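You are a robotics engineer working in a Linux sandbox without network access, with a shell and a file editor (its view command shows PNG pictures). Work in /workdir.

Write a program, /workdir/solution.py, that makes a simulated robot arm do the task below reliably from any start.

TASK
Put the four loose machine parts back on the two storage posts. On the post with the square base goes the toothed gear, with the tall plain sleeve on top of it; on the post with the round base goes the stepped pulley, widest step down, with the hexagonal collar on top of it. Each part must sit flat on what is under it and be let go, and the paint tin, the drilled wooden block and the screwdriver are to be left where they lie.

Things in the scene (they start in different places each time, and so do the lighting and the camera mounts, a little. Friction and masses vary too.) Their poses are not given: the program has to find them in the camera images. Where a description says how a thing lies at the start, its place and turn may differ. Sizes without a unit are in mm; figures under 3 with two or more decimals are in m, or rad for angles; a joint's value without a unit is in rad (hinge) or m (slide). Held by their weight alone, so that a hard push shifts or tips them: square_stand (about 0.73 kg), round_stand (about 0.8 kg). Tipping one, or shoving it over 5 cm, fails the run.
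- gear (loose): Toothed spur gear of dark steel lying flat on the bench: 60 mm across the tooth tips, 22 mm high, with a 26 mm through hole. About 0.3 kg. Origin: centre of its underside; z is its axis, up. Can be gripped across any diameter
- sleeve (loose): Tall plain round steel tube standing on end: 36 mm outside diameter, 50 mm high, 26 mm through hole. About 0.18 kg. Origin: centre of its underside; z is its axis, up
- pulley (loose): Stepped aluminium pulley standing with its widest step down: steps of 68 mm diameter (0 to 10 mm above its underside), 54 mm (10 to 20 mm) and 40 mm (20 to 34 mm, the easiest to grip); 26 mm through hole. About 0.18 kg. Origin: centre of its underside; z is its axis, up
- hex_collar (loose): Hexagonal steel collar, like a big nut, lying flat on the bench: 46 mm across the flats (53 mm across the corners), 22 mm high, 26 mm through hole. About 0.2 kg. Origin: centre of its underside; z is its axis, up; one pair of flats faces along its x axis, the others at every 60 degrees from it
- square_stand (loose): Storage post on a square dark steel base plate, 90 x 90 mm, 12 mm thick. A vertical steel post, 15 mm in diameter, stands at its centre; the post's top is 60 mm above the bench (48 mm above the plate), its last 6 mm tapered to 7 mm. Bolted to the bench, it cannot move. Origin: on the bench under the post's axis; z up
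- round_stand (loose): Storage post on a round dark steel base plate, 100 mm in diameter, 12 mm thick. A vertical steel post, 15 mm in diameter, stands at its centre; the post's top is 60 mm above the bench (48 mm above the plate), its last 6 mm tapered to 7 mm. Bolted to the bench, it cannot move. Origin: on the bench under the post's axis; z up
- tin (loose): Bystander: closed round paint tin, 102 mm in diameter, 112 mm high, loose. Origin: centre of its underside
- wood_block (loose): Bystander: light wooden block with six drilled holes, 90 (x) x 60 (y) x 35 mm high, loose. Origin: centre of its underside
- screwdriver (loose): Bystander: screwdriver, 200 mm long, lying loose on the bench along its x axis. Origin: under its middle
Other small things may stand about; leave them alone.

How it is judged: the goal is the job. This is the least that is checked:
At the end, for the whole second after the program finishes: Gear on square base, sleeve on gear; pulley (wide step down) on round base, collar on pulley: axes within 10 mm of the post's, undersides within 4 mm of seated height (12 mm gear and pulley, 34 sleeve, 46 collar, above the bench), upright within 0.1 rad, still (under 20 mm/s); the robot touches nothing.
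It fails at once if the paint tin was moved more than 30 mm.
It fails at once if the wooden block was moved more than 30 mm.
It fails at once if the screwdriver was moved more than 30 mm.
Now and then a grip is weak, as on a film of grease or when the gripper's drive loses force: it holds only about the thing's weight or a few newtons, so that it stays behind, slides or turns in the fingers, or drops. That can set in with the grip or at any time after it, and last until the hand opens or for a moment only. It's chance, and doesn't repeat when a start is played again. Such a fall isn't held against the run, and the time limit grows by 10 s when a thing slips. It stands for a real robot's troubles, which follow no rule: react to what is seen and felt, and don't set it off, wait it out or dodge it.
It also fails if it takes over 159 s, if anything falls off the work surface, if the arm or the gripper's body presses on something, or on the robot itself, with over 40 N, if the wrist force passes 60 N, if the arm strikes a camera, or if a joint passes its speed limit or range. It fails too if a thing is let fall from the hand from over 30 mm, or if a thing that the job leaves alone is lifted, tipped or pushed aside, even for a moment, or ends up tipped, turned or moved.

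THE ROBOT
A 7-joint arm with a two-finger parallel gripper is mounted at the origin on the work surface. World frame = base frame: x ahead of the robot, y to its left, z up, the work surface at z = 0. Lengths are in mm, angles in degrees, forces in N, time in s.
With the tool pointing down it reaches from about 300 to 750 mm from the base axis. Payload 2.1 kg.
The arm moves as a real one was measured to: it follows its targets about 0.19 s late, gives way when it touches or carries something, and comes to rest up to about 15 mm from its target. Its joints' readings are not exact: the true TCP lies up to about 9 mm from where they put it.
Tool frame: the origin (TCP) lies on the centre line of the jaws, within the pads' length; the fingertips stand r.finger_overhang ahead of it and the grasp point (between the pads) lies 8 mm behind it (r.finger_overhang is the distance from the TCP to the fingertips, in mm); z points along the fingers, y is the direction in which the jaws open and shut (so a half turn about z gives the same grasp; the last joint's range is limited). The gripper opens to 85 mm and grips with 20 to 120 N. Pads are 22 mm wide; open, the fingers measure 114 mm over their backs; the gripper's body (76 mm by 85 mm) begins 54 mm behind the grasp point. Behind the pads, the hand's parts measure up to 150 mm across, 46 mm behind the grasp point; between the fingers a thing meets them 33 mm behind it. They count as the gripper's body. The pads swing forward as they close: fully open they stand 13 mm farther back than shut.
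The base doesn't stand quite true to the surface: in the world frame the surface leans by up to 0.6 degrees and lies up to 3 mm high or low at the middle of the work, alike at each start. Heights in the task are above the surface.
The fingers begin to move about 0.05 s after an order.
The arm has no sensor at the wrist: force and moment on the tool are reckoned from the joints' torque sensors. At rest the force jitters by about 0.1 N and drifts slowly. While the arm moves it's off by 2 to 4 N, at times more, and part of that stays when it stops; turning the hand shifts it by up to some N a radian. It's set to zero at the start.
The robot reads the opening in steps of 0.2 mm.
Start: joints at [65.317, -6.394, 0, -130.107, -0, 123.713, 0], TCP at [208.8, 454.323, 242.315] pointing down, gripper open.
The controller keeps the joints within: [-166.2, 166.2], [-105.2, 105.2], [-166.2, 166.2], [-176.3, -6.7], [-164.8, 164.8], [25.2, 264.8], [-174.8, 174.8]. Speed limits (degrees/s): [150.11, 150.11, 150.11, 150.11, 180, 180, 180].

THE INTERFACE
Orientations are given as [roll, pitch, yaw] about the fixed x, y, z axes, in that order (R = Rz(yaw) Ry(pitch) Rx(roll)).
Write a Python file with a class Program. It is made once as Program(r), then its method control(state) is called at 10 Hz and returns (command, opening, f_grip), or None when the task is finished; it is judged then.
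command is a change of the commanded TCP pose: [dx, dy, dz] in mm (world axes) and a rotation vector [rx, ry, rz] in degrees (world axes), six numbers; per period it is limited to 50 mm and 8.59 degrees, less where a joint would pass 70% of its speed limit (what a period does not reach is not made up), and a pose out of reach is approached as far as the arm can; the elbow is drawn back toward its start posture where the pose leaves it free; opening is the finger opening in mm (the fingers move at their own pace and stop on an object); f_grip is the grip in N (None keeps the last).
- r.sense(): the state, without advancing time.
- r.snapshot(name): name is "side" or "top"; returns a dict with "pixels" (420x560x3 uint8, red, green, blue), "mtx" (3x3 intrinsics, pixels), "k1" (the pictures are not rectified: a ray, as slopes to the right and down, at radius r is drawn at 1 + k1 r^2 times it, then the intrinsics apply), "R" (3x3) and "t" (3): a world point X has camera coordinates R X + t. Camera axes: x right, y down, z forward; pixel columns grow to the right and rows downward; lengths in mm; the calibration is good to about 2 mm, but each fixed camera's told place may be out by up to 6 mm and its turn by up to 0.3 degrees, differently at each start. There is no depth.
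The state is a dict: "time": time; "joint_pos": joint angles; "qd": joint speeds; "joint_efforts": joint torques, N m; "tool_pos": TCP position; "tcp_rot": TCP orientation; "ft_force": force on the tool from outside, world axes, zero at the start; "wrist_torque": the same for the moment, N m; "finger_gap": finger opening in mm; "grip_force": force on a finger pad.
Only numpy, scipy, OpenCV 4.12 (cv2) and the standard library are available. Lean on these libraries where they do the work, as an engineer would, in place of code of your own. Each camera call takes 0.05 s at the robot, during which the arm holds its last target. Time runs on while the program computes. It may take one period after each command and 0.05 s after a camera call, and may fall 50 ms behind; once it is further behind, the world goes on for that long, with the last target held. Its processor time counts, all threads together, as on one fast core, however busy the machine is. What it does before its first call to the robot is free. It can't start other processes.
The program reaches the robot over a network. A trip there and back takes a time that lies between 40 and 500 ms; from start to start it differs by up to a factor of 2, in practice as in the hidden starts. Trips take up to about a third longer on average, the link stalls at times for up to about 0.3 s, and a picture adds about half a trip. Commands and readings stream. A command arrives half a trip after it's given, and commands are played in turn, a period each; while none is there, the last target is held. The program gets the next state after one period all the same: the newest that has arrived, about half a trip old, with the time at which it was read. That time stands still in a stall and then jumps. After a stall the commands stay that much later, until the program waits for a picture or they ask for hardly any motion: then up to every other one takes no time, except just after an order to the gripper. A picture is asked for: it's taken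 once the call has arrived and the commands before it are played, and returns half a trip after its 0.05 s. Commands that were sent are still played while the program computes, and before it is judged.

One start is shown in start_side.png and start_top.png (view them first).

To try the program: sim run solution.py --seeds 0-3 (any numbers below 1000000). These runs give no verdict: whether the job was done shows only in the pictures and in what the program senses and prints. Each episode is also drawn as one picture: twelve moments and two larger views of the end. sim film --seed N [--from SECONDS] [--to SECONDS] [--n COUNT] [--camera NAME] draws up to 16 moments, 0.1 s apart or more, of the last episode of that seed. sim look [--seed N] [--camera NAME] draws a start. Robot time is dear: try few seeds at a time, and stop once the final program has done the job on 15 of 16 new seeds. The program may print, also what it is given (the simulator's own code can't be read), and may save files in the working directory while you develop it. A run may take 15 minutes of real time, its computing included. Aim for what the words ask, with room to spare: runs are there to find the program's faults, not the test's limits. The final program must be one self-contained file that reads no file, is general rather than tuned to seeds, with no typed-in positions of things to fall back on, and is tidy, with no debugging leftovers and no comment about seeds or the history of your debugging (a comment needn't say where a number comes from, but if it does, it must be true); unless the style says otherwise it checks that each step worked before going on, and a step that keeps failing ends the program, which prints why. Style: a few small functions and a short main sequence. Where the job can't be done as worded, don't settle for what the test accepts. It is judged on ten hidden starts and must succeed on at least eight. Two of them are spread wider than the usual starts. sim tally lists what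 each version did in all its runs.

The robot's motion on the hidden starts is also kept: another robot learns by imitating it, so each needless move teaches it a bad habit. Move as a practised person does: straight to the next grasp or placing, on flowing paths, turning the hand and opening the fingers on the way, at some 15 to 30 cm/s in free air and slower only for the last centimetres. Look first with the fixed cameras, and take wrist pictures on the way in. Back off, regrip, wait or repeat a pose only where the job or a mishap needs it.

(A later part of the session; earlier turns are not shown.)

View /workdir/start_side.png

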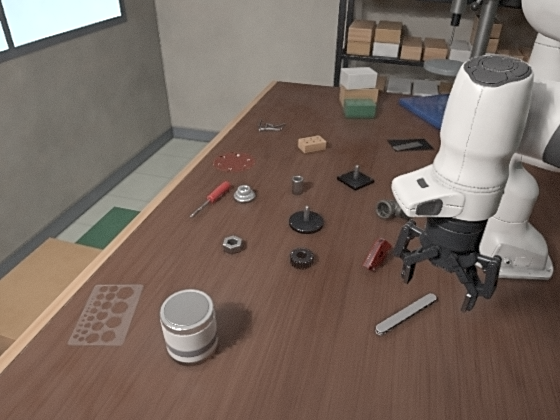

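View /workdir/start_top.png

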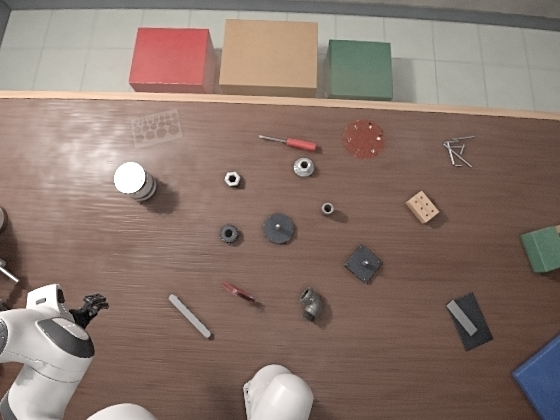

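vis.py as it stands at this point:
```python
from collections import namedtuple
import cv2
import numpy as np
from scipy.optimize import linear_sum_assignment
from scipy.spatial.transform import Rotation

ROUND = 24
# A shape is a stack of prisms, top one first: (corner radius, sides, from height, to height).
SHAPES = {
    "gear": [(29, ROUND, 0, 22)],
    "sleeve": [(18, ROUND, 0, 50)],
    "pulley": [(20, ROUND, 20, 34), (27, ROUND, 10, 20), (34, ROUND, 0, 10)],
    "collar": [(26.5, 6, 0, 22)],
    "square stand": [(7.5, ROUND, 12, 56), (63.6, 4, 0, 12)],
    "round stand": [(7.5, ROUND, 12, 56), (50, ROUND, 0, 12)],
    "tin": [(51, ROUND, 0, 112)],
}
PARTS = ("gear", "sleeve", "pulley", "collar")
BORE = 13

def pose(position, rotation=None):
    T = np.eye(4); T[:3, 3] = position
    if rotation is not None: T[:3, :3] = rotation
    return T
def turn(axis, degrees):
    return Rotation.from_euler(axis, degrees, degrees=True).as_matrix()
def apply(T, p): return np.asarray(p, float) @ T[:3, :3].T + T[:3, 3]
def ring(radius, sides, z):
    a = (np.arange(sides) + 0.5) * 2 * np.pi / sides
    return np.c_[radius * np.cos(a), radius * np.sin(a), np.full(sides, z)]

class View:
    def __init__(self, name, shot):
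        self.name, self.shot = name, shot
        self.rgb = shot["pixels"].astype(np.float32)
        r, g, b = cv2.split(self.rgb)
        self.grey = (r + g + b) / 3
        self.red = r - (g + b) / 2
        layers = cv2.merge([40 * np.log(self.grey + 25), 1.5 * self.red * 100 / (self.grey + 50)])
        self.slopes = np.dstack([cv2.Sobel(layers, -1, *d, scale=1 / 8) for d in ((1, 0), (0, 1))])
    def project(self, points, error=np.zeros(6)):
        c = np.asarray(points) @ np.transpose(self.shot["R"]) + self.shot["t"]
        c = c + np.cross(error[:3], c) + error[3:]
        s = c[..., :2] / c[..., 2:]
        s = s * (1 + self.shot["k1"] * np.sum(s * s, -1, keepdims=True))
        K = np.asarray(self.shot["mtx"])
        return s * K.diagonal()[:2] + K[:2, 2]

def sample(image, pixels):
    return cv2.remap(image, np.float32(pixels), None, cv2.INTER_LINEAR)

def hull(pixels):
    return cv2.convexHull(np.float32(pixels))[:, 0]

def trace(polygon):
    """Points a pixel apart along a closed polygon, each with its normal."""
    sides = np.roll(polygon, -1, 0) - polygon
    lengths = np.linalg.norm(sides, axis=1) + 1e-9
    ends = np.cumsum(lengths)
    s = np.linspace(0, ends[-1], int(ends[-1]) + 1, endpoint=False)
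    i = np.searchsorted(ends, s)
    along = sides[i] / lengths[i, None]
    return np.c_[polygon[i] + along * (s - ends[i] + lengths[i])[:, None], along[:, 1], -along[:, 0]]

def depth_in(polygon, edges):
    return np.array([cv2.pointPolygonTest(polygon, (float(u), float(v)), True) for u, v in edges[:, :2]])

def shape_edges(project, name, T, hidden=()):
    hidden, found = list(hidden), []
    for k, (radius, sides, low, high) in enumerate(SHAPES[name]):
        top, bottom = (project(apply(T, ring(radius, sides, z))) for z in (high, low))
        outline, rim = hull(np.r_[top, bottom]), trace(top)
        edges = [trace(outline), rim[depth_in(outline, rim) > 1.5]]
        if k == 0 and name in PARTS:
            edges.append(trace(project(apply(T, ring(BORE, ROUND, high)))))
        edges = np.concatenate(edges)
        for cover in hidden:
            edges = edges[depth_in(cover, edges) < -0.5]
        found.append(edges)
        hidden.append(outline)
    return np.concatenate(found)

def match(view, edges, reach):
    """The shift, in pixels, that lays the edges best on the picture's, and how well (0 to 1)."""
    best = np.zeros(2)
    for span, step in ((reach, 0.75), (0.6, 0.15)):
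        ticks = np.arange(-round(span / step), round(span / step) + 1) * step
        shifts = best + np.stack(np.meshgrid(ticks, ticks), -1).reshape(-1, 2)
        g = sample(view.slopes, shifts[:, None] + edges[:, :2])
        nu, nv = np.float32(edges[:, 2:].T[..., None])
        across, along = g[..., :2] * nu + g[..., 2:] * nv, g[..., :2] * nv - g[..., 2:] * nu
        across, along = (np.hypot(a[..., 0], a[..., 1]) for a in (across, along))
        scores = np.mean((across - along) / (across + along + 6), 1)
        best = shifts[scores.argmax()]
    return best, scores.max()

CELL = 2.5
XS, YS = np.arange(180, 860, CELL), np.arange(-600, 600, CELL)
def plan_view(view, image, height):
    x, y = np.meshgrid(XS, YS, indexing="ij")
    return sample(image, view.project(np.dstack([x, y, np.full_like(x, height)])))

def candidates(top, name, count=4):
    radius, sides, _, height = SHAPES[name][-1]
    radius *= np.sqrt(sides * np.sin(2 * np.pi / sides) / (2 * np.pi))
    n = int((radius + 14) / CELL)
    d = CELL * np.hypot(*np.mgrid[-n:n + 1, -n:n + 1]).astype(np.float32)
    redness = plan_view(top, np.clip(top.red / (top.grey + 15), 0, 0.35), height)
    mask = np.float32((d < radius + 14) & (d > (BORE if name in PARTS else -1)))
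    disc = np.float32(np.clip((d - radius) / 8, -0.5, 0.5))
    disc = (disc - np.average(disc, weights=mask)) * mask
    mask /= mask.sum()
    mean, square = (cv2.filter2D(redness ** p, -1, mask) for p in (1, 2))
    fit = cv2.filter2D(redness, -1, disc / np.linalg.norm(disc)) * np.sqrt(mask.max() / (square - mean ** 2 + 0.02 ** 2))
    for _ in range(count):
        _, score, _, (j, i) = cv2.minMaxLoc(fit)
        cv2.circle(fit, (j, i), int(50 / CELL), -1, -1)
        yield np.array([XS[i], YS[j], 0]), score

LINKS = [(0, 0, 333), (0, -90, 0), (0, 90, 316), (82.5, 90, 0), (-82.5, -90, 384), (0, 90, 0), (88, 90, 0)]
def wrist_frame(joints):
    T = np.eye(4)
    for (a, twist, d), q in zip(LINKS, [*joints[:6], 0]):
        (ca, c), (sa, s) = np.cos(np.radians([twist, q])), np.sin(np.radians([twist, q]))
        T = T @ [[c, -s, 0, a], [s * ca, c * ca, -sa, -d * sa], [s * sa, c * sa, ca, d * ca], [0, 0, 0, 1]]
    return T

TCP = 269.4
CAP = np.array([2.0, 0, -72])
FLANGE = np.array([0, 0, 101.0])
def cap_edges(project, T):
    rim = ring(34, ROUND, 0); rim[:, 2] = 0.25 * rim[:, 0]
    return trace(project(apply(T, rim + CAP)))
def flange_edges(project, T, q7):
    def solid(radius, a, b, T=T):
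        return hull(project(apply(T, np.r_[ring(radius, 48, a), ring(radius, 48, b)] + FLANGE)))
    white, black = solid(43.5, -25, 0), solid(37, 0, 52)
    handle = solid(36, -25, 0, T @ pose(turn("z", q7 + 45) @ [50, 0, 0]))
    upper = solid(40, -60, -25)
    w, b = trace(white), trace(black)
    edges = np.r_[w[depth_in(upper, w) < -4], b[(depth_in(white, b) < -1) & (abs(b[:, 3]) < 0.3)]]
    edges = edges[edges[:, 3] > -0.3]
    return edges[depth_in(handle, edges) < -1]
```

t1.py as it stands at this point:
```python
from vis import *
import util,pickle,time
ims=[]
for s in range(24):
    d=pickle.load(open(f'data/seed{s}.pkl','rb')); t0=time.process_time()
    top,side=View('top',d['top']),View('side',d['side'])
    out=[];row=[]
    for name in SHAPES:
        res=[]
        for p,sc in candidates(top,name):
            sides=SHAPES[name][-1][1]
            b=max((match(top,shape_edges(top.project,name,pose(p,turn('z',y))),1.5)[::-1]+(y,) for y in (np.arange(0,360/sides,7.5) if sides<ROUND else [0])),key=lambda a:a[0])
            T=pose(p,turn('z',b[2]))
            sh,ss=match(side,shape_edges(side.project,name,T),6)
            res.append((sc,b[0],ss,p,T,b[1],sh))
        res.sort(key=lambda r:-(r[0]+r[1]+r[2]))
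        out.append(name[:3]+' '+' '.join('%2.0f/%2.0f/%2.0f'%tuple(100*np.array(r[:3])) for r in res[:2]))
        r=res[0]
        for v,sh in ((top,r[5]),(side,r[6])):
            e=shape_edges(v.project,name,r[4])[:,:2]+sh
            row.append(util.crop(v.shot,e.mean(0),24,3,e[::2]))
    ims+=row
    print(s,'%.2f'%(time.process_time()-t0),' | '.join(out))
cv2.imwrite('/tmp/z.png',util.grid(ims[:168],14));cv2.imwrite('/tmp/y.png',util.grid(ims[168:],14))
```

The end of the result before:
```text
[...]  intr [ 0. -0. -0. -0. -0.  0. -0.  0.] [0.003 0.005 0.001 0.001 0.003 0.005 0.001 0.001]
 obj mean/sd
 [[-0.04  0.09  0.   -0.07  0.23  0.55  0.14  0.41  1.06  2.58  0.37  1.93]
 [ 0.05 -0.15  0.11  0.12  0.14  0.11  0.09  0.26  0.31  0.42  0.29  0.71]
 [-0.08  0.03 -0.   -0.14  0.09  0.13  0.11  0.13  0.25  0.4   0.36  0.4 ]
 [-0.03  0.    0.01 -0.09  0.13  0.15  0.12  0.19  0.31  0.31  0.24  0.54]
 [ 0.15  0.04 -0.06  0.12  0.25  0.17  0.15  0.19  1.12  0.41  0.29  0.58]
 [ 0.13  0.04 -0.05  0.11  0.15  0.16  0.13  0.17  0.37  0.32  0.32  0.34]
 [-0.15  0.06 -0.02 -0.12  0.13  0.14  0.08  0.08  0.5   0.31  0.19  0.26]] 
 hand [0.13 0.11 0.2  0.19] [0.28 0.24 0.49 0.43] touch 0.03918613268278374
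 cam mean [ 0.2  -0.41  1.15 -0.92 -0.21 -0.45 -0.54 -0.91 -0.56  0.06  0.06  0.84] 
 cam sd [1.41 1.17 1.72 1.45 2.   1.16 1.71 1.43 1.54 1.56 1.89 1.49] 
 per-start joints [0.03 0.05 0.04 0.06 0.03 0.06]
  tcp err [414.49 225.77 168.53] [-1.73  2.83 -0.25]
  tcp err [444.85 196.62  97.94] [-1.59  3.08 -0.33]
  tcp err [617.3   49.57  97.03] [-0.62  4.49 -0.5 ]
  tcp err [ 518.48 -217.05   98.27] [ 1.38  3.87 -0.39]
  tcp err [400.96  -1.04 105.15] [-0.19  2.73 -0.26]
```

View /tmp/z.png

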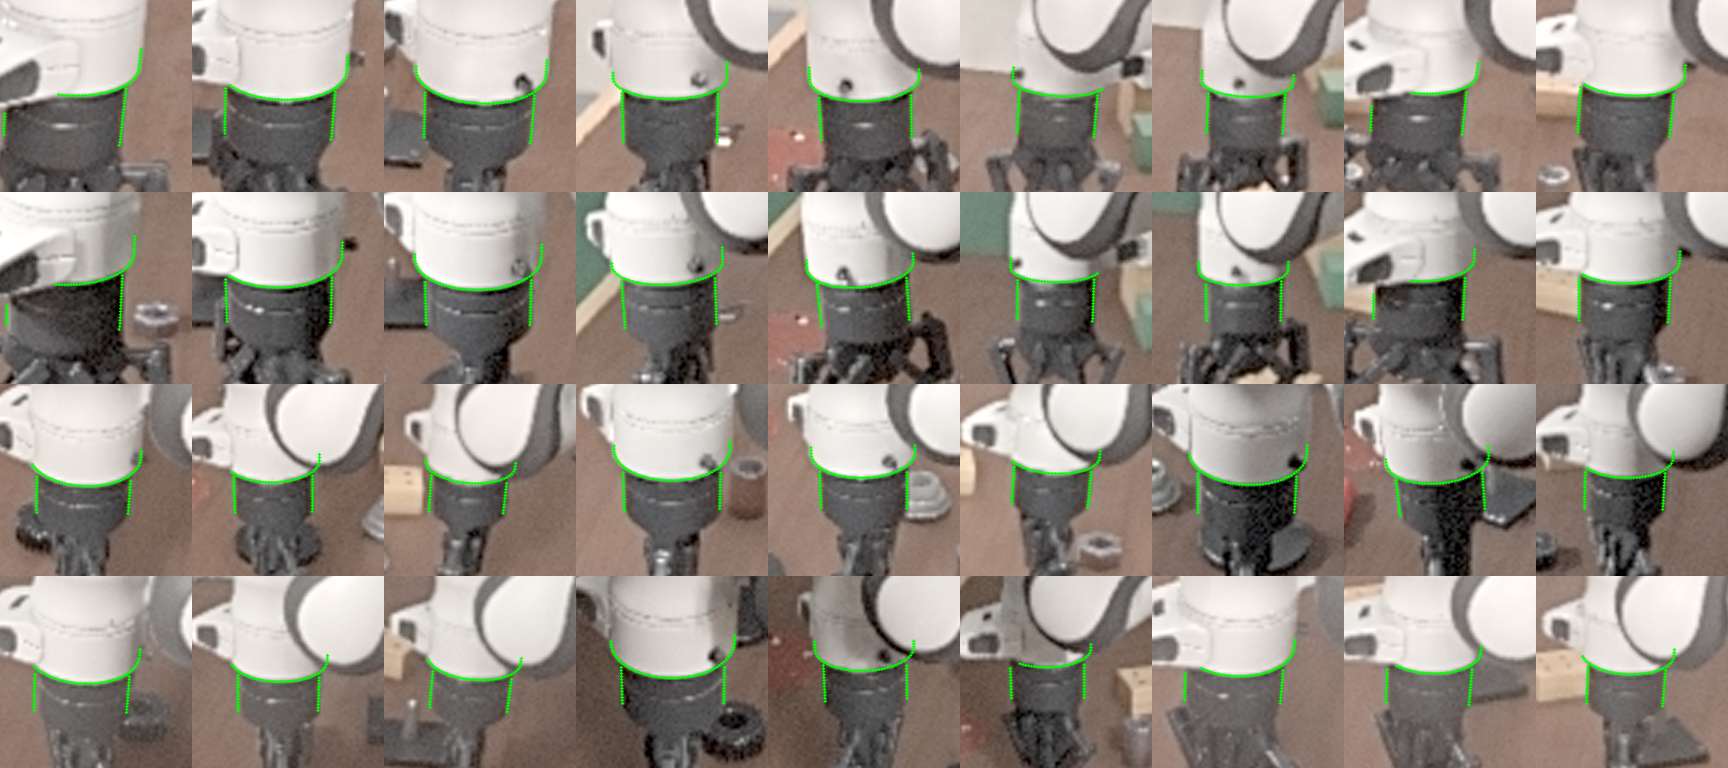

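```bash
cd /workdir; cat > solution.py <<'E'
"""Put the gear and sleeve on the square stand's post, the pulley and collar on the round one's.

Things are found by fitting their outlines to the two fixed cameras' pictures. The wrist is fitted
too, which ties the cameras to the arm. Motions are generators that yield one command a period.
Units: mm, degrees, N, s.
"""
from collections import deque, namedtuple
from dataclasses import dataclass

import cv2
import numpy as np
from scipy.optimize import least_squares
from scipy.spatial.transform import Rotation, Slerp

# ---------------------------------------------------------------------------------- the job

ROUND = 24  # sides of the polygon that stands for a circle
SHAPES = {  # stacks of prisms, top one first: (corner radius, sides, from height, to height)
    "gear": [(29, ROUND, 0, 22)],
    "sleeve": [(18, ROUND, 0, 50)],
    "pulley": [(20, ROUND, 20, 34), (27, ROUND, 10, 20), (34, ROUND, 0, 10)],
    "collar": [(26.5, 6, 0, 22)],
    "square stand": [(7.5, ROUND, 12, 58), (63.6, 4, 0, 12)],
    "round stand": [(7.5, ROUND, 12, 58), (50, ROUND, 0, 12)],
    "tin": [(51, ROUND, 0, 112)],
}
# seat: height of the seated underside; tips: height of the fingertips on the gripped part
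Part = namedtuple("Part", "stand after seat width tips")
PARTS = {
    "gear": Part("square stand", None, 12, 59, 6),
    "sleeve": Part("square stand", "gear", 34, 36, 20),
    "pulley": Part("round stand", None, 12, 40, 23),
    "collar": Part("round stand", "pulley", 46, 46, 5),
}
BORE_RADIUS, POST_TOP, CLUTTER_HEIGHT = 13, 60, 45
TRIES = 4

# ---------------------------------------------------------------------------------- the robot

LINKS = [(0, 0, 333), (0, -90, 0), (0, 90, 316), (82.5, 90, 0), (-82.5, -90, 384), (0, 90, 0), (88, 90, 0)]
START_TCP = np.array([208.8, 454.323, 242.315])
START_YAW = 65.317
# Points in the wrist frame: the TCP, the dark cap on top of the wrist, the white flange's rim.
TCP, CAP, FLANGE = np.array([[0, 0, 269.4], [0, 0.9, -72], [0, 0, 98]])
JOINT_OFFSETS = np.array([0.187, 0.026, 0.207, 0.002, 0.172, -0.041])  # calibrated: true less read
ERROR_SPREAD = np.array(([0.002] * 3 + [2.5] * 3) * 2 + [0.05] * 6)  # top, side (rad, mm); joints
PERIOD, DELAY = 0.1, 5  # DELAY: periods from a command to the reading that shows it
SPEED, SLOW, ACCELERATION, TURN_SPEED = 280, 55, 600, 65
GRIP = 70
UP = np.array([0.0, 0.0, 1.0])


class Mishap(Exception):
    """A step did not work."""


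# ---------------------------------------------------------------------------------- geometry

def turn(axes, degrees):
    return Rotation.from_euler(axes, degrees, degrees=True).as_matrix()


def pose(position, rotation=np.eye(3)):
    return np.block([[rotation, np.reshape(position, (3, 1))], [0, 0, 0, 1]])


def apply(frame, points):
    return np.asarray(points) @ frame[:3, :3].T + frame[:3, 3]


def ring(radius, sides, z):
    angles = (np.arange(sides) + 0.5) * 2 * np.pi / sides
    return np.c_[radius * np.cos(angles), radius * np.sin(angles), np.full(sides, z)]


def bench_height(xy):
    """The work surface's calibrated height in the world frame."""
    return -0.24 + 0.0033 * (xy[0] - 520) + 0.0051 * xy[1]


def above(xy, height):
    return np.array([xy[0], xy[1], bench_height(xy) + height])


def wrist_frame(joints):
    """The frame of the last joint at its zero, from the first six joints."""
    frame = np.eye(4)
    for (a, twist, d), angle in zip(LINKS, [*joints[:6], 0]):
        (ct, c), (st, s) = np.cos(np.radians([twist, angle])), np.sin(np.radians([twist, angle]))
        frame = frame @ [[c, -s, 0, a], [s * ct, c * ct, -st, -d * st], [s * st, c * st, ct, d * ct], [0, 0, 0, 1]]
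    return frame


def pointing_down(yaw):
    return turn("xyz", [180, 0, yaw])


@dataclass(eq=False)
class Thing:
    name: str
    xy: np.ndarray
    rotation: np.ndarray
    rest: float = 0.0  # height of its origin above the bench

    def frame(self):
        return pose(above(self.xy, self.rest), self.rotation)


# ---------------------------------------------------------------------------------- pictures

CELL = 2.5
PLAN = np.stack(np.meshgrid(np.arange(200, 850, CELL), np.arange(-560, 560, CELL), indexing="ij"), -1)


def sample(image, pixels):
    return cv2.remap(image, np.float32(pixels), None, cv2.INTER_LINEAR)


class View:
    """A picture and its camera. `error` is the camera's estimated turn and shift."""

    def __init__(self, shot, error):
        self.shot, self.error = shot, error
        red, green, blue = cv2.split(np.float32(shot["pixels"]))
        self.grey = (red + green + blue) / 3
        warmth = red - (green + blue) / 2
        self.redness = warmth / (self.grey + 15)
        layers = cv2.merge([40 * np.log(self.grey + 25), 150 * warmth / (self.grey + 50)])
        self.slopes = np.dstack([cv2.Sobel(layers, -1, *axis, scale=1 / 8) for axis in ((1, 0), (0, 1))])

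    def project(self, points, error=None):
        error = self.error if error is None else error
        rotation = cv2.Rodrigues(error[:3])[0]
        local = (points @ np.transpose(self.shot["R"]) + self.shot["t"]) @ rotation.T + error[3:]
        rays = local[..., :2] / local[..., 2:]
        rays *= 1 + self.shot["k1"] * np.sum(rays ** 2, -1, keepdims=True)
        return rays * np.diag(self.shot["mtx"])[:2] + self.shot["mtx"][:2, 2]

    def plan(self, image, height):
        """The image laid out on the PLAN grid, true to scale at the given height."""
        return sample(image, self.project(np.dstack([PLAN, np.full(PLAN.shape[:2], height)])))

    def silhouette(self, frame, radius, sides, low, high):
        corners = apply(frame, np.r_[ring(radius, sides, low), ring(radius, sides, high)])
        return cv2.convexHull(np.float32(self.project(corners)))[:, 0]

    def scores(self, edges, shifts):
        """How well the edges lie on the picture's own at each shift, from 0 to about 0.5."""
        slopes = sample(self.slopes, np.float32(shifts)[:, None] + np.float32(edges[:, :2]))
        nu, nv = np.float32(edges[:, 2:].T)
        light_u, colour_u, light_v, colour_v = cv2.split(slopes)
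        across = cv2.magnitude(light_u * nu + light_v * nv, colour_u * nu + colour_v * nv)
        along = cv2.magnitude(light_u * nv - light_v * nu, colour_u * nv - colour_v * nu)
        return np.mean((across - along) / (across + along + 6), 1)

    def match(self, edges, reach):
        """The best score of the edges within `reach` pixels, and the shift that gives it."""
        best = np.zeros(2)
        for count, step in ((round(reach / 0.75), 0.75), (2, 0.2)):
            shifts = best + step * np.mgrid[-count:count + 1, -count:count + 1].reshape(2, -1).T
            scores = self.scores(edges, shifts)
            best = shifts[scores.argmax()]
        return scores.max(), best


def trace(polygon):
    """Edge points a pixel apart round a polygon, as rows of (u, v, normal u, normal v)."""
    sides = np.roll(polygon, -1, 0) - polygon
    lengths = np.linalg.norm(sides, axis=1) + 1e-9
    ends = np.cumsum(lengths)
    travelled = np.arange(0, ends[-1])
    i = np.searchsorted(ends, travelled)
    along = sides[i] / lengths[i, None]
    return np.c_[polygon[i] + along * (travelled - ends[i] + lengths[i])[:, None], along[:, 1], -along[:, 0]]


def depth_in(polygon, edges):
    """How far each edge point lies inside a convex hull (negative outside)."""
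    sides = np.roll(polygon, -1, 0) - polygon
    normals = sides[:, ::-1] * [1, -1] / np.linalg.norm(sides, axis=1, keepdims=True)
    return np.min(np.sum(polygon * normals, 1) - edges[:, :2] @ normals.T, 1)


def thing_edges(view, thing):
    """The edges of a thing that the camera should see."""
    frame, found, covers = thing.frame(), [], []
    for radius, sides, low, high in SHAPES[thing.name]:
        outline = view.silhouette(frame, radius, sides, low, high)
        rim = trace(view.project(apply(frame, ring(radius, sides, high))))
        edges = np.r_[trace(outline), rim[depth_in(outline, rim) > 1.5]]
        if thing.name in PARTS and not covers:
            edges = np.r_[edges, trace(view.project(apply(frame, ring(BORE_RADIUS, ROUND, high))))]
        for cover in covers:
            edges = edges[depth_in(cover, edges) < -0.5]
        found.append(edges)
        covers.append(outline)
    return np.concatenate(found)


def cap_edges(view, wrist):
    """The rim of the wrist's sloping cap, as seen from above."""
    rim = ring(34, ROUND, 0)
    return trace(view.project(apply(wrist, CAP + rim + 0.25 * rim[:, :1] * UP)))


def flange_edges(view, wrist, last_joint):
    """The flange's lower rim and the gripper body's flanks, as seen from the side."""
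    frame = wrist @ pose(FLANGE, turn("z", last_joint + 45))
    flange, body, neck = (view.silhouette(frame, radius, 2 * ROUND, low, high)
                          for radius, low, high in ((43.5, -25, 0), (37, 0, 52), (40, -60, -25)))
    handle = view.silhouette(frame @ pose([50, 0, 0]), 36, ROUND, -25, 0)
    rim, flanks = trace(flange), trace(body)
    edges = np.r_[rim[(depth_in(neck, rim) < -4) & (rim[:, 3] > -0.3)],
                  flanks[(depth_in(flange, flanks) < -1) & (abs(flanks[:, 3]) < 0.3)]]
    return edges[depth_in(handle, edges) < -1]


def grey_patches(redness, name):
    """Places where the brown bench shows a grey patch of a thing's size, with their correlation."""
    radius, sides = SHAPES[name][-1][:2]
    radius *= np.sqrt(np.sinc(2 / sides))  # of the circle with the same area
    count = int((radius + 14) / CELL)
    distance = np.float32(CELL * np.hypot(*np.mgrid[-count:count + 1, -count:count + 1]))
    window = np.float32((distance < radius + 14) & (distance > (BORE_RADIUS if name in PARTS else -1)))
    window /= window.sum()
    disc = np.clip((distance - radius) / 8, -0.5, 0.5)
    disc -= np.sum(disc * window)
    disc *= window / np.sqrt(np.sum(disc ** 2 * window))
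    mean, square = cv2.filter2D(redness, -1, window), cv2.filter2D(redness ** 2, -1, window)
    correlation = cv2.filter2D(redness, -1, disc) / np.sqrt(square - mean ** 2 + 0.02 ** 2)
    for _ in range(5):
        _, best, _, (column, row) = cv2.minMaxLoc(correlation)
        if best > 0.65:
            yield best, PLAN[row, column].copy()
        cv2.circle(correlation, (column, row), int(50 / CELL), -1, -1)


def best_fit(views, name, xy):
    """The named thing at xy, turned so that it fits the pictures best, and its score."""
    sides = SHAPES[name][-1][1]
    options = [Thing(name, xy, turn("z", yaw)) for yaw in (np.arange(0, 360 / sides, 7.5) if sides < ROUND else [0])]
    top, side = views
    score, thing = max(((top.match(thing_edges(top, t), 0.75)[0], t) for t in options), key=lambda fit: fit[0])
    return score + side.match(thing_edges(side, thing), 4.5)[0], thing


def find_clutter(top):
    """Points of the bench plan that differ from the bench around them."""
    layers = [400 * top.plan(top.redness, 15) + 40, 90 * np.log(top.plan(top.grey, 15) + 25) - 280]
    layers = [np.uint8(np.clip(layer, 0, 255)) for layer in layers]
    redder, brighter = (np.int16(layer) - cv2.medianBlur(layer, 91) for layer in layers)
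    odd = np.uint8((redder < -28) | (redder > 55) | (brighter > 35))
    return PLAN[cv2.morphologyEx(odd, cv2.MORPH_OPEN, np.ones((2, 2))) > 0]


# ---------------------------------------------------------------------------------- the scene

class Scene:
    """Where things are, with the errors of the cameras and joints that best explain the pictures."""

    def __init__(self, robot):
        self.robot = robot
        self.errors = np.zeros(18)
        self.things = {}
        self.clutter = np.zeros((0, 2))
        self.sightings = {"top": [], "side": []}  # (a Thing or joint readings, point on it, pixel)
        self.views = {}
        self.wrist_looks = 0

    def snap(self, camera):
        error = self.errors[:6] if camera == "top" else self.errors[6:12]
        self.views[camera] = View(self.robot.snapshot(camera), error)
        return self.views[camera]

    def wrist(self, joints, errors=None):
        errors = self.errors if errors is None else errors
        return wrist_frame(joints[:6] + JOINT_OFFSETS + errors[12:])

    def sight(self, camera, subject, frame, point, edges):
        """Note where a point on the subject shows, if its edges are found."""
        view = self.views[camera]
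        score, shift = view.match(edges, 5)
        if score > 0.22:
            self.sightings[camera].append((subject, point, view.project(apply(frame, point)) + shift))

    def adjust(self):
        """Fit the errors and the things' places to all sightings."""
        things = list({s: None for seen in self.sightings.values() for s, _, _ in seen if isinstance(s, Thing)})

        def residuals(x):
            errors, places = x[:18] * ERROR_SPREAD, dict(zip(things, x[18:].reshape(-1, 2)))
            misses = [x[:18]]
            for camera, error in (("top", errors[:6]), ("side", errors[6:12])):
                seen = self.sightings[camera]
                points = [above(places[s], s.rest) + s.rotation @ point if isinstance(s, Thing)
                          else apply(self.wrist(s, errors), point) for s, point, _ in seen]
                misses.append(np.ravel(self.views[camera].project(np.array(points), error) - [s[2] for s in seen]) / 0.25)
            return np.concatenate(misses)

        guess = np.concatenate([self.errors / ERROR_SPREAD] + [thing.xy for thing in things])
        fit = least_squares(residuals, guess, loss="soft_l1", f_scale=2, ftol=1e-3).x
        self.errors[:] = fit[:18] * ERROR_SPREAD
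        for thing, xy in zip(things, fit[18:].reshape(-1, 2)):
            thing.xy = xy

    def survey(self, names):
        """Find the named things anew; return the names of those that were not found."""
        top, side = self.snap("top"), self.snap("side")
        redness = np.clip(top.plan(top.redness, 18), 0, 0.35)
        fits = []
        for name in names:
            self.things.pop(name, None)
            for correlation, xy in grey_patches(redness, name):
                score, thing = best_fit((top, side), name, xy)
                fits.append((correlation + score, thing))
        for score, thing in sorted(fits, key=lambda fit: -fit[0]):
            free = all(np.linalg.norm(thing.xy - other.xy) > 35 for other in self.things.values())
            if score > 1.25 and free and thing.name not in self.things:
                self.things[thing.name] = thing
                for camera, view in self.views.items():
                    self.sight(camera, thing, thing.frame(), 15 * UP, thing_edges(view, thing))
        if self.sightings["top"] and self.sightings["side"]:
            self.adjust()
        if not len(self.clutter):
            self.clutter = find_clutter(top)
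            for thing in self.things.values():
                far = np.linalg.norm(self.clutter - thing.xy, axis=1) > SHAPES[thing.name][-1][0] + 10
                self.clutter = self.clutter[far]
        return [name for name in names if name not in self.things]

    def look_at_wrist(self):
        """Tie the cameras to the arm, which must be at rest."""
        side, top = self.snap("side"), self.snap("top")
        joints = self.robot.sense()["joint_pos"]
        wrist = self.wrist(joints)
        self.sight("top", joints, wrist, CAP, cap_edges(top, wrist))
        self.sight("side", joints, wrist, FLANGE, flange_edges(side, wrist, joints[6]))
        self.adjust()
        self.wrist_looks += 1

    def obstacles(self, without):
        """Points on top of everything but the named thing."""
        points = [np.c_[self.clutter, np.full(len(self.clutter), CLUTTER_HEIGHT)]]
        for thing in self.things.values():
            if thing.name != without:
                for radius, sides, _, high in SHAPES[thing.name]:
                    points.append(apply(thing.frame(), np.c_[(rim := trace(ring(radius, sides, 0)[:, :2]))[::4, :2],
                                                             np.full(len(rim[::4]), high)]))
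        return np.concatenate(points)


# ---------------------------------------------------------------------------------- planning

def opening_for(part):
    return min(85, part.width + 26)


def clearance(obstacles, tips, rotation, opening):
    """The least room around the open hand, with its fingertips at `tips`, as it comes down."""
    x, y, z = ((obstacles - tips) @ rotation).T
    room = np.inf
    for half_x, half_y, behind in ((12, opening / 2 + 15, 0), (20, 75, 38), (40, 44, 60)):
        gaps = np.maximum([abs(x) - half_x, abs(y) - half_y, z + behind], 0)
        room = min(room, np.linalg.norm(gaps, axis=0).min(initial=np.inf))
    return room


def choose_yaw(obstacles, tips, opening, yaws, present):
    """The yaw that leaves room for the fingers and needs little turning."""
    near = obstacles[np.linalg.norm(obstacles[:, :2] - tips[:2], axis=1) < 120]
    return min(yaws, key=lambda yaw: abs(yaw - present) + 0.3 * abs(yaw - 30)
               - 12 * min(clearance(near, tips, pointing_down(yaw), opening), 22))


def arc(start, goal, obstacles, hang):
    """A path that rises from `start`, clears the obstacles and ends going down onto `goal`.

    `hang` is how far the hand or its load reaches below the TCP.
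    """
    u = np.linspace(0, 1, 41)[:, None]
    share = u * u * (3 - 2 * u)
    line = start + share * (goal - start)
    distance = np.linalg.norm(line[:, None, :2] - obstacles[:, :2], axis=2)
    floor = np.max(np.where(distance < 50, obstacles[:, 2] + hang + 15,
                            np.where(distance < 90, obstacles[:, 2] + 15, 0)), 1)
    first, last = max(start[2], floor[:12].max()), max(goal[2], floor[-12:].max())
    heights = first + share[:, 0] * (last - first)
    rises = first > start[2]
    bump = (u * (1 - u) * (1 if rises else u))[:, 0]
    heights += bump * max(70, np.max((floor - heights)[1:-1] / bump[1:-1]))
    path = np.r_[np.linspace(start, [*start[:2], first], 12), np.c_[line[:, :2], heights],
                 np.linspace([*goal[:2], last], goal, 12)]
    share = np.r_[np.zeros(12), share[:, 0], np.ones(12)]
    keep = np.r_[True, np.linalg.norm(np.diff(path, axis=0), axis=1) > 1e-6]
    return path[keep], share[keep]


def timed(path, share, angle, end_speed):
    """The path and the share of the turn at each period, within the speed limits."""
    steps = np.linalg.norm(np.diff(path, axis=0), axis=1)
    length = np.r_[0, np.cumsum(steps)]
    bend = np.linalg.norm(np.gradient(np.gradient(path, length, axis=0), length, axis=0), axis=1)
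    limit = np.minimum(np.sqrt(ACCELERATION / (bend + 1e-9)), TURN_SPEED / (angle * np.gradient(share, length) + 1e-9))
    limit = np.r_[0, np.clip(limit[1:-1], 1, SPEED), end_speed]
    speed = np.sqrt(np.min(limit ** 2 + 2 * ACCELERATION * abs(length[:, None] - length), 1))
    times = np.r_[0, np.cumsum(2 * steps / (speed[1:] + speed[:-1]))]
    ticks = np.linspace(0, times[-1], int(times[-1] / PERIOD) + 2)[1:]
    return np.transpose([np.interp(ticks, times, column) for column in (*path.T, share)])


# ---------------------------------------------------------------------------------- moving

class Arm:
    """Steers the true TCP along a reference, making up for joint offsets, friction and sag."""

    def __init__(self, scene):
        self.scene, self.state = scene, None
        self.command, self.rotation = START_TCP, pointing_down(START_YAW)
        self.reference = START_TCP
        self.opening, self.held_gap = 85, None
        self.drag, self.trim = 0.0, np.zeros(3)
        self.history = deque([(START_TCP, self.trim)] * DELAY, DELAY)

    def tcp(self):
        return apply(self.scene.wrist(self.state["joint_pos"]), TCP)

    def yaw(self):
        return np.degrees(np.arctan2(self.rotation[1, 0], self.rotation[0, 0]))

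    def tip_reach(self, gap):
        """How far the fingertips stand ahead of the TCP; they swing back as they open."""
        return self.scene.robot.finger_overhang - 57 + np.sqrt(57 ** 2 - (gap / 2 - 5.5) ** 2)

    def step(self, reference=None, rotation=None, correct=False):
        """One period's command. With `correct`, a sideways error is trimmed out."""
        reference = self.reference if reference is None else reference
        rotation = self.rotation if rotation is None else rotation
        if self.held_gap and self.state["finger_gap"] < self.held_gap - 8:
            self.held_gap = None
            raise Mishap("it slipped out of the fingers")
        old_reference, old_trim = self.history[0]
        if correct and np.linalg.norm((reference - old_reference)[:2]) < 1:
            self.trim = np.clip(old_trim + 0.6 * (reference - self.tcp()) * [1, 1, 0], -15, 15)
        elif np.linalg.norm((reference - self.reference)[:2]) > 3:
            self.trim = 0.7 * self.trim
        # Friction holds the hand inward on the way down and outward on the way up.
        self.drag = np.clip(self.drag - 0.6 * (reference[2] - self.reference[2]), -3, 5.5)
        outward = np.r_[reference[:2] / np.linalg.norm(reference[:2]), 0]
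        command = reference + self.trim + self.drag * outward + 3 * UP - (self.tcp() - self.state["tool_pos"])
        change = np.r_[command - self.command, Rotation.from_matrix(rotation @ self.rotation.T).as_rotvec(degrees=True)]
        self.command, self.reference, self.rotation = command, reference, rotation
        self.history.append((reference, self.trim))
        yield change, self.opening, GRIP

    def wait(self, done, seconds):
        for _ in range(round(seconds / PERIOD)):
            if done():
                return True
            yield from self.step()
        return done()

    def travel(self, goal, rotation, obstacles, hang, opening=None, end_speed=SLOW):
        """Fly in one arc to `goal`, turning the hand and setting the fingers on the way."""
        ends = Rotation.from_matrix([self.rotation, rotation])
        angle = np.degrees((ends[1] * ends[0].inv()).magnitude())
        for *point, share in timed(*arc(self.reference, goal, obstacles, hang), angle, end_speed):
            if opening and share > 0.05:
                self.opening = opening
            yield from self.step(np.array(point), Slerp([0, 1], ends)(min(share, 1)).as_matrix(), share == 1)

    def lower(self, gate, bottom, tolerance):
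        """Go straight down to `bottom`, past `gate` only once in line; say whether it met something."""
        forces = deque([self.state["ft_force"][2]], 8)
        in_line = False
        for _ in range(60):
            error = self.tcp() - self.reference
            in_line = in_line or np.linalg.norm(error[:2]) < tolerance
            if self.state["ft_force"][2] - np.median(forces) > 4.5:
                return True
            if self.tcp()[2] < bottom + 3:
                return False
            forces.append(self.state["ft_force"][2])
            left = self.reference[2] - (bottom if in_line else gate)
            drop = np.clip(min(0.5 * left + 1, left), 0, SLOW * PERIOD)
            yield from self.step(self.reference - drop * UP, correct=self.tcp()[2] > gate - 5)
        raise Mishap("the hand did not get down")


# ---------------------------------------------------------------------------------- the steps

YAWS = np.arange(-75, 120, 5)


def pick(arm, scene, name):
    """Grip a part; return its origin in the tool frame."""
    part, thing = PARTS[name], scene.things[name]
    obstacles, opening = scene.obstacles(name), opening_for(part)
    yaws = YAWS
    if name == "collar":
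        flats = np.degrees(np.arctan2(thing.rotation[1, 0], thing.rotation[0, 0])) + 30 + np.arange(-180, 180, 60)
        yaws = flats[(flats > YAWS[0]) & (flats < YAWS[-1])]
    tips = above(thing.xy, thing.rest + part.tips)
    rotation = pointing_down(choose_yaw(obstacles, tips, opening, yaws, arm.yaw()))
    grasp = tips[2] + arm.tip_reach(part.width)
    entry = above(thing.xy, thing.rest + SHAPES[name][0][3] + arm.tip_reach(opening))
    yield from arm.travel(entry + 8 * UP, rotation, obstacles, 11, opening)
    if (yield from arm.lower(entry[2] + 3, grasp, 7)):
        raise Mishap("a finger met something on the way down")
    arm.opening = 0
    yield from arm.step()
    if scene.wrist_looks < 2:
        yield from arm.wait(lambda: arm.state["grip_force"] > 5, 1.5)
        scene.look_at_wrist()
    gripped = yield from arm.wait(lambda: arm.state["grip_force"] > GRIP / 2, 1.5)
    if not gripped or abs(arm.state["finger_gap"] - part.width) > 5:
        raise Mishap(f"the fingers closed to {arm.state['finger_gap']:.0f} mm with {arm.state['grip_force']:.0f} N")
    arm.held_gap = arm.state["finger_gap"]
    return (thing.frame()[:3, 3] - arm.tcp()) @ rotation * [1, 0, 1]  # closing centres it between the pads


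def place(arm, scene, name, held):
    """Carry the gripped part to its post, lower it onto its seat and let go."""
    part = PARTS[name]
    post, obstacles = scene.things[part.stand].xy, scene.obstacles(name)
    tips = above(post, part.seat + part.tips)
    beside = obstacles[np.linalg.norm(obstacles[:, :2] - post, axis=1) > 40]
    beside = beside[beside[:, 2] > 20]
    rotation = pointing_down(choose_yaw(beside, tips, opening_for(part), [arm.yaw(), *YAWS], arm.yaw()))
    entry, seat = (above(post, height) - rotation @ held for height in (POST_TOP, part.seat))
    yield from arm.travel(entry + 15 * UP, rotation, obstacles, held[2])
    yield from arm.lower(entry[2] + 4, seat[2] - 5, 2.5)
    if arm.tcp()[2] - seat[2] > 8:
        raise Mishap(f"it stopped {arm.tcp()[2] - seat[2]:.0f} mm above its seat")
    arm.held_gap, arm.opening = None, opening_for(part)
    yield from arm.step(np.r_[arm.reference[:2], arm.tcp()[2]])
    if not (yield from arm.wait(lambda: arm.state["finger_gap"] > part.width + 5, 2)):
        raise Mishap("the fingers did not open")
    scene.things[name] = Thing(name, post, np.eye(3), part.seat)


def run(arm, scene):
    missing = scene.survey(list(SHAPES))
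    if missing:
        print("Stopped: could not find the", ", ".join(missing))
        return
    todo = list(PARTS)
    while todo:
        ready = [name for name in todo if PARTS[name].after not in todo]
        name = min(ready, key=lambda name: np.linalg.norm(scene.things[name].xy - arm.reference[:2]))
        try:
            held = yield from pick(arm, scene, name)
            yield from place(arm, scene, name, held)
        except Mishap as mishap:
            print(name, mishap)
            yield from arm.wait(lambda: False, 1)
            break
        todo.remove(name)
    yield from arm.travel(np.array([250, 350, 200]), arm.rotation, scene.obstacles(None), 11, end_speed=0)
    yield from arm.wait(lambda: False, .5)
    scene.snap("top"), scene.snap("side")


class Program:
    def __init__(self, r):
        scene = Scene(r)
        self.arm = Arm(scene)
        self.steps = run(self.arm, scene)

    def control(self, state):
        self.arm.state = state
        return next(self.steps, None)
E
cat > devtail.py <<'E'


# ---- development logging
import pickle as _pk, zlib as _zl, time as _tm, traceback as _tb
_Base = Program
class _R:
    def __init__(s, r): s.r=r; s.pics=[]; s.finger_overhang=r.finger_overhang
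    def sense(s): return s.r.sense()
    def snapshot(s, n):
        d=s.r.snapshot(n); s.pics.append((n,d,s.r.sense())); return d
class Program(_Base):
    def __init__(s, r):
        s.rr=_R(r); super().__init__(s.rr); s.log=[]
    def control(s, st):
        t0=_tm.process_time()
        try: out=super().control(st)
        except Exception: print(_tb.format_exc()); out=None
        a=s.arm; g=s.steps; names=[]
        while g is not None and getattr(g,'gi_frame',None): names.append(g.gi_code.co_name); g=g.gi_yieldfrom
        s.log.append(dict(st=st,tcp=a.tcp(),ref=np.array(a.reference),cmd=np.array(a.command),trim=a.trim,open=a.opening,where=names,cpu=_tm.process_time()-t0,rot=a.rotation,
            things={n:(t.xy.copy(),t.rest) for n,t in a.scene.things.items()}))
        if out is None or len(s.log)%50==0:
            k='%08x'%_zl.crc32(np.array(s.rr.pics[0][1]['t']).tobytes())
            if out is None: s.rr.snapshot('top'); s.rr.snapshot('side')
            if out is None or len(s.log)==50: print('KEY',k)
            _pk.dump((s.log,s.rr.pics,a.scene.errors),open(f'/workdir/logs/r_{k}.pkl','wb'))
        return out
E
cat > go.sh <<'E'
#!/bin/bash
cd /workdir; cat solution.py devtail.py $2 > dev.py; sim run dev.py --seeds $1 > last.log 2>&1
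python3 - <<'P'
import re,os
t=open('/workdir/last.log').read()
for blk in re.split(r'(?m)^(?=seed \d+:)',t):
    m=re.match(r'seed (\d+):',blk); k=re.search(r'KEY (\w+)',blk)
    if m and k: os.replace(f'/workdir/logs/r_{k[1]}.pkl',f'/workdir/logs/run{m[1]}.pkl')
print('\n'.join(l.replace("peaks (forces smoothed over 0.04 s; joint_speed as a share of its limit): ","") for l in t.splitlines() if 'KEY' not in l and 'drawn' not in l and 'printed:' not in l))
P
E
chmod +x go.sh
cat > offline.py <<'E'
from solution import *
import pickle,time,util
class R:
    finger_overhang=11
    def __init__(s,d): s.d=d
    def snapshot(s,n): return s.d[n]
M=pickle.load(open('meas.pkl','rb'))
for s in range(24):
    sc=Scene(R(pickle.load(open(f'data/seed{s}.pkl','rb')))); t=time.process_time(); m=sc.survey(list(SHAPES))
    print(s,m,'%.2f'%(time.process_time()-t),[len(v) for v in sc.sightings.values()],len(sc.clutter),' '.join(str(sc.things[n].xy.round().astype(int)) for n in SHAPES))
E
OMP_NUM_THREADS=1 python3 offline.py
```

```text
Traceback (most recent call last):
  File "/workdir/offline.py", line 10, in <module>
    print(s,m,'%.2f'%(time.process_time()-t),[len(v) for v in sc.sightings.values()],len(sc.clutter),' '.join(str(sc.things[n].xy.round().astype(int)) for n in SHAPES))
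                                                                                                     ~~~~~~~~^^^^^^^^^^^^^^^^^^^^^^^^^^^^^^^^^^^^^^^^^^^^^^^^^^^^^^^^^^
  File "/workdir/offline.py", line 10, in <genexpr>
    print(s,m,'%.2f'%(time.process_time()-t),[len(v) for v in sc.sightings.values()],len(sc.clutter),' '.join(str(sc.things[n].xy.round().astype(int)) for n in SHAPES))
                                                                                                                  ~~~~~~~~~^^^
KeyError: 'tin'
```

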